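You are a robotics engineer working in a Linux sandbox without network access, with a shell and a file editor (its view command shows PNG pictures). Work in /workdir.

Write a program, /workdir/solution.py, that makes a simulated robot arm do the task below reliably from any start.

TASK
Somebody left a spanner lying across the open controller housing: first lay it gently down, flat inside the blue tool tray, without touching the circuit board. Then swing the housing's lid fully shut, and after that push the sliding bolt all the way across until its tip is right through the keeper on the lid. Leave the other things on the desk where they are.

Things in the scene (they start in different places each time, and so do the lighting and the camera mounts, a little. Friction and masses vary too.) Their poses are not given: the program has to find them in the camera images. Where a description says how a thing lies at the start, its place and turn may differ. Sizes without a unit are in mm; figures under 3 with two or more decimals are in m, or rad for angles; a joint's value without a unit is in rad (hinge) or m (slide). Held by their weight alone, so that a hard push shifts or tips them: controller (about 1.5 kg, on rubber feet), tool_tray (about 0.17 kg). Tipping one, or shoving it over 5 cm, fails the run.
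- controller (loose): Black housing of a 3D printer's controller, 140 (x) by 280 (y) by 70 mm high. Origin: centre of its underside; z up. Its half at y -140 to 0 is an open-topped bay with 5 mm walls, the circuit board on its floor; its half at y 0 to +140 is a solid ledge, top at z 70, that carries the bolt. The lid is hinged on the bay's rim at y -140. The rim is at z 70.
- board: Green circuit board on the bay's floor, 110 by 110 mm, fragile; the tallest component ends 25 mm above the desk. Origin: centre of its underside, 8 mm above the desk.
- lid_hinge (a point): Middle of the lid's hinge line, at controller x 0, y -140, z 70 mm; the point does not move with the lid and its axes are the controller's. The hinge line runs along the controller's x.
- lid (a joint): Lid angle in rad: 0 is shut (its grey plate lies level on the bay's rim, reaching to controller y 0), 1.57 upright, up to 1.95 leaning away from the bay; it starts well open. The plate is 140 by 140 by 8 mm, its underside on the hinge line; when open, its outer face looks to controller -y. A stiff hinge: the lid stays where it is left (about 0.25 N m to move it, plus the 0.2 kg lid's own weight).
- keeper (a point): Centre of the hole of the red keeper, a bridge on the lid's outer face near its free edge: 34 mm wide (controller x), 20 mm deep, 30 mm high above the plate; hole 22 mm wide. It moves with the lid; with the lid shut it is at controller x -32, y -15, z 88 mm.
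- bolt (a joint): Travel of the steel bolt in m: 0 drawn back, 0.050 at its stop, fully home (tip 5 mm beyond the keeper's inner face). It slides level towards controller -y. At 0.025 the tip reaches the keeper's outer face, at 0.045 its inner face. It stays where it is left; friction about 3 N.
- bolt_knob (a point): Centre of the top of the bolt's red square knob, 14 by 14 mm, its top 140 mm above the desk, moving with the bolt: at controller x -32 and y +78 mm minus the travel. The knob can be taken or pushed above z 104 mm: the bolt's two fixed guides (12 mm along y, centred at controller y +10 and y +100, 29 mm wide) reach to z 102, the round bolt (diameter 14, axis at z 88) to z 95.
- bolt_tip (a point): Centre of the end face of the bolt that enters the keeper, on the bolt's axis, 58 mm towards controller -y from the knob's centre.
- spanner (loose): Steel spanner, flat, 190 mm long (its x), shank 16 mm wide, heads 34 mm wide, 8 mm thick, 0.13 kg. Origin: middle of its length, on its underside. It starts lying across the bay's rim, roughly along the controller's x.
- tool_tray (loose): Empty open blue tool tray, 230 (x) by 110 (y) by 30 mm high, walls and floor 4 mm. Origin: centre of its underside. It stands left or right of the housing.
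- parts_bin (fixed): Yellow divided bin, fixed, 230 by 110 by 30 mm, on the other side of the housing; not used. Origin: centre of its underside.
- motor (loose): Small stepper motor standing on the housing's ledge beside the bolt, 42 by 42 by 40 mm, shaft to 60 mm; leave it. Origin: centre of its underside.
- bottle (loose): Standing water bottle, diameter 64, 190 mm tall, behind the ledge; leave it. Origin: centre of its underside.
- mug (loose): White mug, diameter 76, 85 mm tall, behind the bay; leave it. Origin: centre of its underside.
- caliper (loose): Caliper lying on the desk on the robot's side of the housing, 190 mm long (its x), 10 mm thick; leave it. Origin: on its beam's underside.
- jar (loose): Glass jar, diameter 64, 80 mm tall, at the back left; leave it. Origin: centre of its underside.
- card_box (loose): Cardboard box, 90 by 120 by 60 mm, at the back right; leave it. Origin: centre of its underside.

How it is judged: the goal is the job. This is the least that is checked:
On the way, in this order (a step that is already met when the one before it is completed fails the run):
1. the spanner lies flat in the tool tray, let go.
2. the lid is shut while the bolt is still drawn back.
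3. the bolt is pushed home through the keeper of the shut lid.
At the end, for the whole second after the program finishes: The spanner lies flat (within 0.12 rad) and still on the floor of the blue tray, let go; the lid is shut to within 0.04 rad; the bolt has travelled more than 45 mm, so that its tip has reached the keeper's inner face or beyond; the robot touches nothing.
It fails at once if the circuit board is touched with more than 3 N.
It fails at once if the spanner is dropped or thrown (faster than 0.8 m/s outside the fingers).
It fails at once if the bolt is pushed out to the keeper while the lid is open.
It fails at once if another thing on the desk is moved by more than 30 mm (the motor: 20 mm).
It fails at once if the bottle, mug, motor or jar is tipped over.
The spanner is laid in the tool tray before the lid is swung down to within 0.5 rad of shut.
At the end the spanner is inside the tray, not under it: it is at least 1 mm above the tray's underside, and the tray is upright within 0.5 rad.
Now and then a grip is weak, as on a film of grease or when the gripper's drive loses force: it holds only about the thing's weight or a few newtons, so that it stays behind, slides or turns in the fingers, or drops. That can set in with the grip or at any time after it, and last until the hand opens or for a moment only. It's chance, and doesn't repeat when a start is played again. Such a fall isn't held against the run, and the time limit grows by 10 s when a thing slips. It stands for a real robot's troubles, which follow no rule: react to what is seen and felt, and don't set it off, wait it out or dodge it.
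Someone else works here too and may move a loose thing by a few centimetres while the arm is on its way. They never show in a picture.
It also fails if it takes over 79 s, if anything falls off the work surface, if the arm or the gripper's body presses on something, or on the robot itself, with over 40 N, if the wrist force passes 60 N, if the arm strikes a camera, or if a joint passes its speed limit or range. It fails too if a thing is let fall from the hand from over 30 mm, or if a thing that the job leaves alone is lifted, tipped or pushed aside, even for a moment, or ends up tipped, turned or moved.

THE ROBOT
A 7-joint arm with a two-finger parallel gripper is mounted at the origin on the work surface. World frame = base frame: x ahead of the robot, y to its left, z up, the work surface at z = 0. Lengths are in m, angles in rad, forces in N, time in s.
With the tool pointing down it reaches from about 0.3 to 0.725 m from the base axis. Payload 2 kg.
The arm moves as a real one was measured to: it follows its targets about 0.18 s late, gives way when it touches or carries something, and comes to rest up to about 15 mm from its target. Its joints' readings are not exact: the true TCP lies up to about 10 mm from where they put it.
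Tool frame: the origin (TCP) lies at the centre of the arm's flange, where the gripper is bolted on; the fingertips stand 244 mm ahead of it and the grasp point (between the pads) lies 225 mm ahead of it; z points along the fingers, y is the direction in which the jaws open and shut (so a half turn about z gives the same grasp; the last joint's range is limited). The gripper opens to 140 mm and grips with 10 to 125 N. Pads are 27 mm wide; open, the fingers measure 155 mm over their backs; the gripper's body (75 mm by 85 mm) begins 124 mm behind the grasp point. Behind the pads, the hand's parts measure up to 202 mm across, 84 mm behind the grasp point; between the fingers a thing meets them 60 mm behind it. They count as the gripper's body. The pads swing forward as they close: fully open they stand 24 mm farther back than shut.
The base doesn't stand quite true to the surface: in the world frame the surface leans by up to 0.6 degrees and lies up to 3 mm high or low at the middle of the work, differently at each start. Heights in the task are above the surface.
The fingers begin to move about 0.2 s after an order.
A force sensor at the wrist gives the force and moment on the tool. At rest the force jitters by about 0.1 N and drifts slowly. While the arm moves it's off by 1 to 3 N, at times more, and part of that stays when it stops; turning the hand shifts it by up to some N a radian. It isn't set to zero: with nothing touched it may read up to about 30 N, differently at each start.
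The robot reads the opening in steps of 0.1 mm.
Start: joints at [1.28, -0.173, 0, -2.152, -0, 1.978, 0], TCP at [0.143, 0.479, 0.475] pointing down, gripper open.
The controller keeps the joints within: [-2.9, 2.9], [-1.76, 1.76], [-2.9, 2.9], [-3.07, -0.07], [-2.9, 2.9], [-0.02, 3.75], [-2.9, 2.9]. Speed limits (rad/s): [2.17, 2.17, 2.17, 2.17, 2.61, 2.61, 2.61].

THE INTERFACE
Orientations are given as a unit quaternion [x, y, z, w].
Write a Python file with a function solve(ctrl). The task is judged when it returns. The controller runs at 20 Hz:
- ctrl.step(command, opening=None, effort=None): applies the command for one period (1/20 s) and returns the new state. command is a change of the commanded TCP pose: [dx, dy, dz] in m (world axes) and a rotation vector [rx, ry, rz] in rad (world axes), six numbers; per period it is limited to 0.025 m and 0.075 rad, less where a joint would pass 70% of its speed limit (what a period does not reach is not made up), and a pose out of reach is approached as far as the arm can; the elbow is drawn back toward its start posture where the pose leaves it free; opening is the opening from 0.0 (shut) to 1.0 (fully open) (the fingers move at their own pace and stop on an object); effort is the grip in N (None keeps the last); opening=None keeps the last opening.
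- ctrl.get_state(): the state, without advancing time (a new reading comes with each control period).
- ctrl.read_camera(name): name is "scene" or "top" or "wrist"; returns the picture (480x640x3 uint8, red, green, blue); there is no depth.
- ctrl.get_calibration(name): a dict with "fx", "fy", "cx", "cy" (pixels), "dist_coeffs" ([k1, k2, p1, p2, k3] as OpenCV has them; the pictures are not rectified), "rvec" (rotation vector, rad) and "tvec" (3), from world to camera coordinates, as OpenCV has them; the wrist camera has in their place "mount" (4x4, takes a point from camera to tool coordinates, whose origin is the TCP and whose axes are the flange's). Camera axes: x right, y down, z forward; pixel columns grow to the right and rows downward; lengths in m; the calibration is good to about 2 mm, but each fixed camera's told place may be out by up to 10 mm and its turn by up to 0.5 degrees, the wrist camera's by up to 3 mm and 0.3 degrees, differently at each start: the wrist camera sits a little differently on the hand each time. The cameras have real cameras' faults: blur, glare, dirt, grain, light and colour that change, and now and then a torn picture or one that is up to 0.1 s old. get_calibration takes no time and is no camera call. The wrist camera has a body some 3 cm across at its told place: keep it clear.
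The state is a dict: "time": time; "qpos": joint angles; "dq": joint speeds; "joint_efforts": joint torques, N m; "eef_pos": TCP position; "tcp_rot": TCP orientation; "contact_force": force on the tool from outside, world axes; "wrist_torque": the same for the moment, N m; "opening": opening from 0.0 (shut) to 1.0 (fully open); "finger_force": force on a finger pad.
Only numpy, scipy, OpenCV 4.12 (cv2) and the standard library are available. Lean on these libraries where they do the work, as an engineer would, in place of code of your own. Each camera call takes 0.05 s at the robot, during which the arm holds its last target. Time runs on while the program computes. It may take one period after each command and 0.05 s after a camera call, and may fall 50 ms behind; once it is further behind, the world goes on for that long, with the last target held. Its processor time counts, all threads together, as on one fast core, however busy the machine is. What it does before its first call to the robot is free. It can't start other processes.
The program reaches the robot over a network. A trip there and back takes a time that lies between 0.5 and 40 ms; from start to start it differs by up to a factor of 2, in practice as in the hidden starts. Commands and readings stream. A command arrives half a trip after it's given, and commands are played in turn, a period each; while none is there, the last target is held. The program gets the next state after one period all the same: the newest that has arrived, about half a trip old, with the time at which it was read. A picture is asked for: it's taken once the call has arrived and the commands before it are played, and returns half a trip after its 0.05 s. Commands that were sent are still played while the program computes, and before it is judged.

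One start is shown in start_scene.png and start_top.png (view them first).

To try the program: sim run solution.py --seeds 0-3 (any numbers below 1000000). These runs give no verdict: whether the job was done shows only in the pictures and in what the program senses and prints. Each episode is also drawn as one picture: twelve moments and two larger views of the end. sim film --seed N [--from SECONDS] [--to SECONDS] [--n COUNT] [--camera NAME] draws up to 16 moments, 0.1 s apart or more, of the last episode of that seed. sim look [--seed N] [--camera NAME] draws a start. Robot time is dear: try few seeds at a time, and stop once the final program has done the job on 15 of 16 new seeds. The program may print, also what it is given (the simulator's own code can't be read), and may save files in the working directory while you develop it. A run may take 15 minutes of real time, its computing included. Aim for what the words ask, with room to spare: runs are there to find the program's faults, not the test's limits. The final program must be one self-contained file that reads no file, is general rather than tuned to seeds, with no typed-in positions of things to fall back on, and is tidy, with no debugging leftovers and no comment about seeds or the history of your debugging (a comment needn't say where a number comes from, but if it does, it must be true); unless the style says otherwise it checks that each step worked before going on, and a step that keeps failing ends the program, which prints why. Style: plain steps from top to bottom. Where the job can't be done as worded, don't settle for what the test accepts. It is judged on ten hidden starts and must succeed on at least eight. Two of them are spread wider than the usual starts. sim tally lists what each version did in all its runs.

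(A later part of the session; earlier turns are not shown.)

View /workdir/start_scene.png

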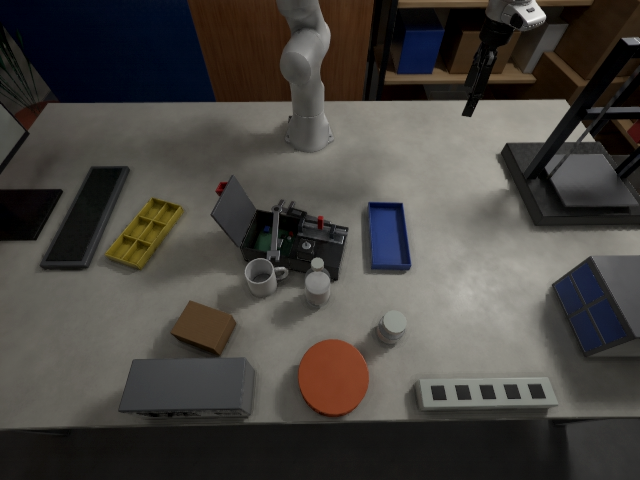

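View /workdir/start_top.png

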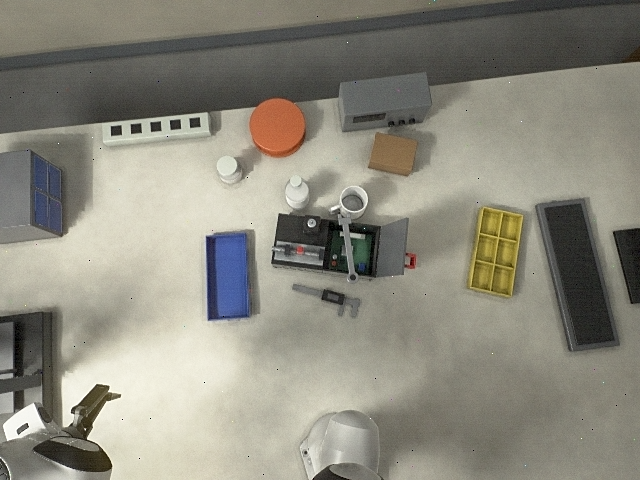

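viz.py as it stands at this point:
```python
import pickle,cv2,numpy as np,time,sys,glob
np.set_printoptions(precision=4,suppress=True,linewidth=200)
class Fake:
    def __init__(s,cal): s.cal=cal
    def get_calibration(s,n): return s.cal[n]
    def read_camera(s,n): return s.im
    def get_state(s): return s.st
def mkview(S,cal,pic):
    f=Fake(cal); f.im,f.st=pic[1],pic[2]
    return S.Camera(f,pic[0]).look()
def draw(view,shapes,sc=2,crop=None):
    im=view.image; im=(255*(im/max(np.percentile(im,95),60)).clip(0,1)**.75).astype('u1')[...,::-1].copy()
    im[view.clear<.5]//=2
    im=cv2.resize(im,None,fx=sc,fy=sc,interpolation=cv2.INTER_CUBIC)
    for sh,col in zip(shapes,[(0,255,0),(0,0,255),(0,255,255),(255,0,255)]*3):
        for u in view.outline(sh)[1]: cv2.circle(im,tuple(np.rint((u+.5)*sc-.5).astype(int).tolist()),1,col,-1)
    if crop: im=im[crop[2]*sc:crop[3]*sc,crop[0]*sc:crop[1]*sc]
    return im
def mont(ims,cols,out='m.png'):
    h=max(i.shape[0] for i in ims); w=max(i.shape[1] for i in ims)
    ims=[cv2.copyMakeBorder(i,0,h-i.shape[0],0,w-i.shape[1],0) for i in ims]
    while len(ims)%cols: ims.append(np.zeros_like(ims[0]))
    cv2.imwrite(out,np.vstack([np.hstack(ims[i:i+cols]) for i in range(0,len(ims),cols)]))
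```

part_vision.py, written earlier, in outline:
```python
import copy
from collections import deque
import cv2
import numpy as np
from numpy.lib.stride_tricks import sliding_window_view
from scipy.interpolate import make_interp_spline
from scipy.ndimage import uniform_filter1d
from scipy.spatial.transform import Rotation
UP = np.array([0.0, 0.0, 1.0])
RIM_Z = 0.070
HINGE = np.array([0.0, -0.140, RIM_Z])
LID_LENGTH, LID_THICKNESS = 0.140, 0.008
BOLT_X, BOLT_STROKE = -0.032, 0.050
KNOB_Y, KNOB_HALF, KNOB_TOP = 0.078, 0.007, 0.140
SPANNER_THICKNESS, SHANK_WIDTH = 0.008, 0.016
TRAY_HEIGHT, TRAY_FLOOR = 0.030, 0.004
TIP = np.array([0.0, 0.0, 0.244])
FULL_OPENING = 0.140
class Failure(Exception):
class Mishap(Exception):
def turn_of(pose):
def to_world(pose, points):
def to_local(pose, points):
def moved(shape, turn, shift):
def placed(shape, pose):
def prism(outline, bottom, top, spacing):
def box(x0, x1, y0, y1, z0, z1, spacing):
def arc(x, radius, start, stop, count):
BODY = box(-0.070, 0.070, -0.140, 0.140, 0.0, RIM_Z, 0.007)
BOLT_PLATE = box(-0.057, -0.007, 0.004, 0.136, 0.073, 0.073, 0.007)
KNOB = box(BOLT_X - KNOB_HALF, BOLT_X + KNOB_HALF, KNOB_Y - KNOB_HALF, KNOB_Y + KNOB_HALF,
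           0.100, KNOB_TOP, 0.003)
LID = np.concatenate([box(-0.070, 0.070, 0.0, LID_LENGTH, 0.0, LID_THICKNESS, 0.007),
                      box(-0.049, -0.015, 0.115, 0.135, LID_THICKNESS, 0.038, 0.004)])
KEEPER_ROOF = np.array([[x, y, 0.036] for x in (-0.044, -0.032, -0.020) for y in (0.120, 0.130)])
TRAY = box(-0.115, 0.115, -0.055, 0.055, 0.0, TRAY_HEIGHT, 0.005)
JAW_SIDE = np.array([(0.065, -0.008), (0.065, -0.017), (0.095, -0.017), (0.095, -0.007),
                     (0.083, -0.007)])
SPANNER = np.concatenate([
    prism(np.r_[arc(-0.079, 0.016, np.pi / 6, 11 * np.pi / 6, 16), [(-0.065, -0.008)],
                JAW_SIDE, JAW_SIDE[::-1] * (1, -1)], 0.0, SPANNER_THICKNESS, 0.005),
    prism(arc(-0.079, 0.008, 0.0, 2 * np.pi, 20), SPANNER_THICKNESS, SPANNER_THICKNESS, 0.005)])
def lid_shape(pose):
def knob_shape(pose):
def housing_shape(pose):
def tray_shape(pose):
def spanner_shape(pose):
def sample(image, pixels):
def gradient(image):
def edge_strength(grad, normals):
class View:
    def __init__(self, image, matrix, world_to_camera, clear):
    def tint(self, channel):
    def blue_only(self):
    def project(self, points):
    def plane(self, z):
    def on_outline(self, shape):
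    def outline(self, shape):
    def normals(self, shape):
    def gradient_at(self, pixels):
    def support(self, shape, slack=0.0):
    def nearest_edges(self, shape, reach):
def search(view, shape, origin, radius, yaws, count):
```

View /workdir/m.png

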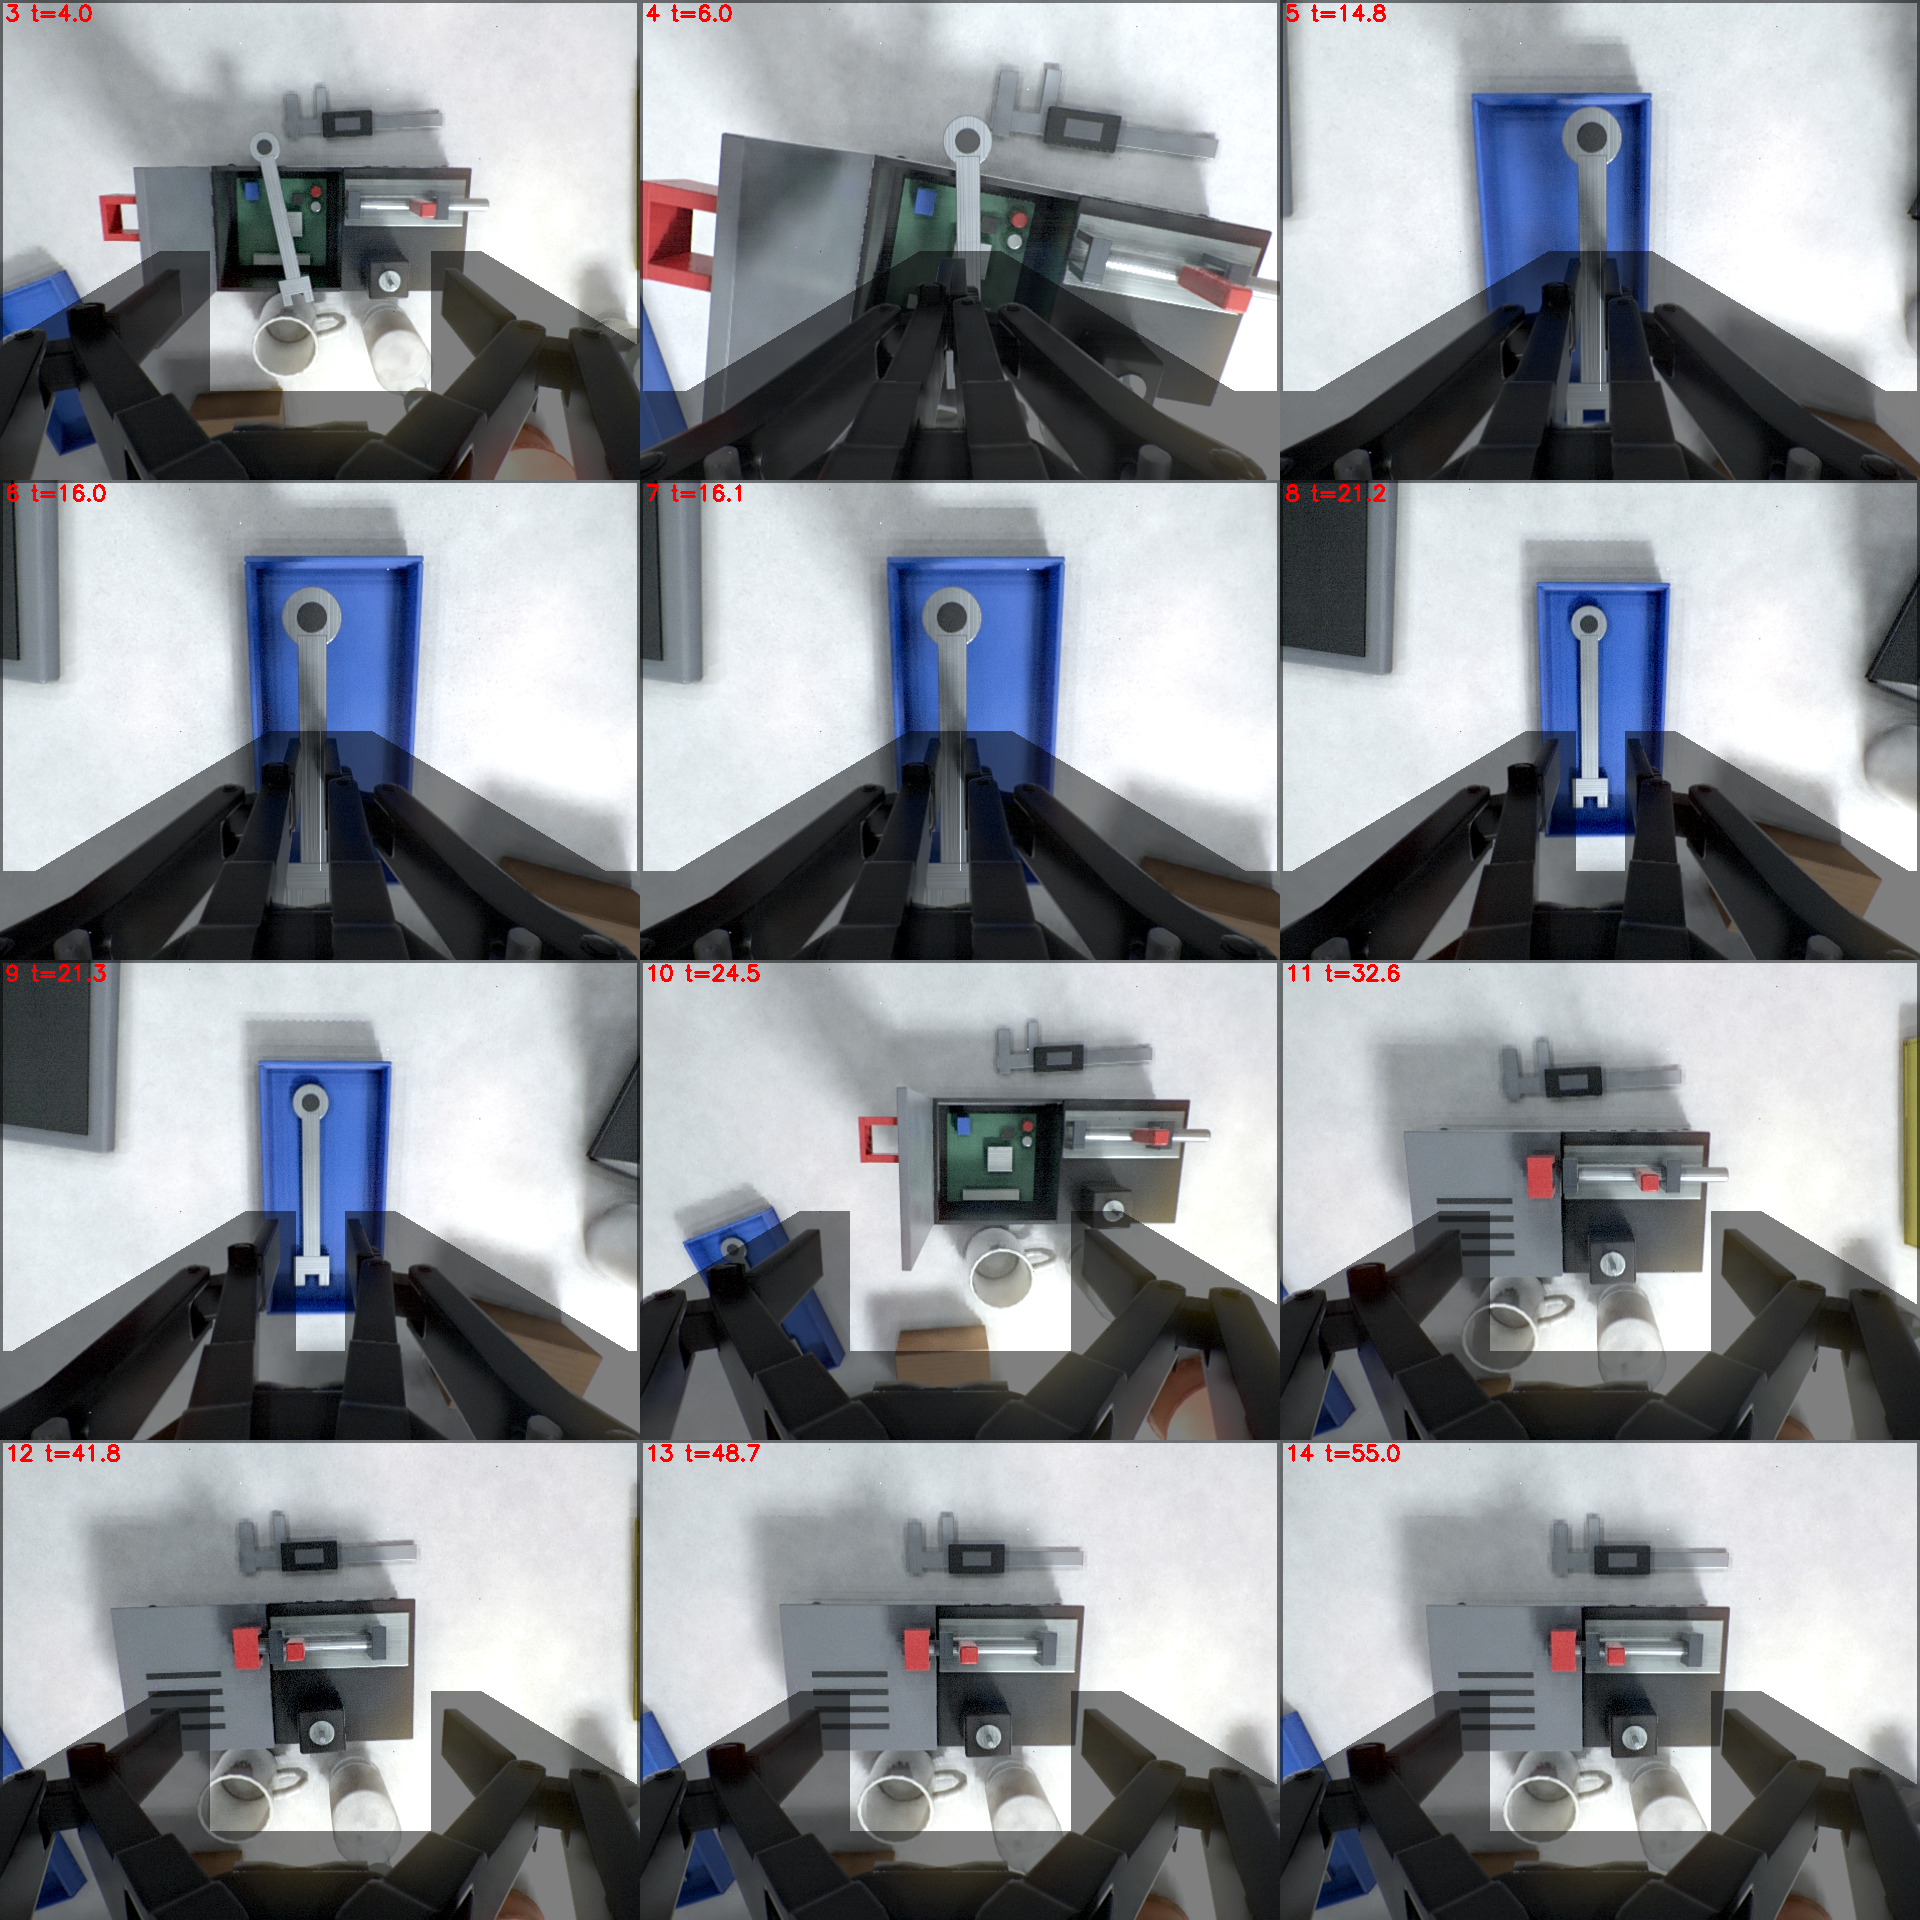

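```bash
cd /workdir; cat > t3.py <<'E'
from viz import *
import part_vision as S
cal,pics,log=pickle.load(open('data/r_6.pkl','rb'))
ims=[]
for i in (2,3,4,11,12,13,14):
    v=mkview(S,cal,pics[i])
    s,h=S.fit_housing(v,np.array([.45,-.07,0]),.08,S.around(-.2,.35)); print(i,'%.2f'%s,h)
    sh=[S.housing_shape(h)]
    if i<5:
        s,sp=S.fit_level_spanner(v,S.to_world(h,np.array([0,-.07,.07])),.06,S.around(0,.5)); print(s,sp,S.to_local(h,sp[:3])); sh.append(S.spanner_shape(sp))
    if i in(4,11,12,13): ims.append(draw(v,sh,3,(110,450,130,330)))
mont(ims,2)
E
python3 t3.py
```

View /workdir/m.png

```text
2 0.79 [ 0.4591 -0.062   0.002  -0.2259 -0.0076 -0.0024  1.6382  0.0012]
0.8735048808428356 [ 0.432  -0.1223  0.0722 -0.0258  0.      0.    ] [-0.0124 -0.0651  0.0701]
3 0.79 [ 0.4587 -0.0621  0.0017 -0.2274 -0.0056 -0.0023  1.638   0.0012]
0.8775435193040032 [ 0.4319 -0.1225  0.072  -0.0254  0.      0.    ] [-0.0121 -0.065   0.0702]
4 0.74 [ 0.4588 -0.055   0.0003 -0.2143 -0.0066 -0.0028  1.7148  0.0016]
0.9557340150292783 [ 0.4315 -0.115   0.0703 -0.0158  0.      0.    ] [-0.0135 -0.0647  0.07  ]
11 0.70 [ 0.4607 -0.0582 -0.0019 -0.2193 -0.0075  0.0006  0.0115  0.0005]
12 0.76 [ 0.4519 -0.0843  0.0013 -0.1743  0.0009 -0.0018 -0.0022  0.0483]
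13 0.71 [ 0.4512 -0.0873  0.0038 -0.1721 -0.0028  0.0002 -0.0058  0.0454]
14 0.68 [ 0.4514 -0.088   0.0036 -0.1716 -0.0048  0.     -0.0059  0.045 ]
```

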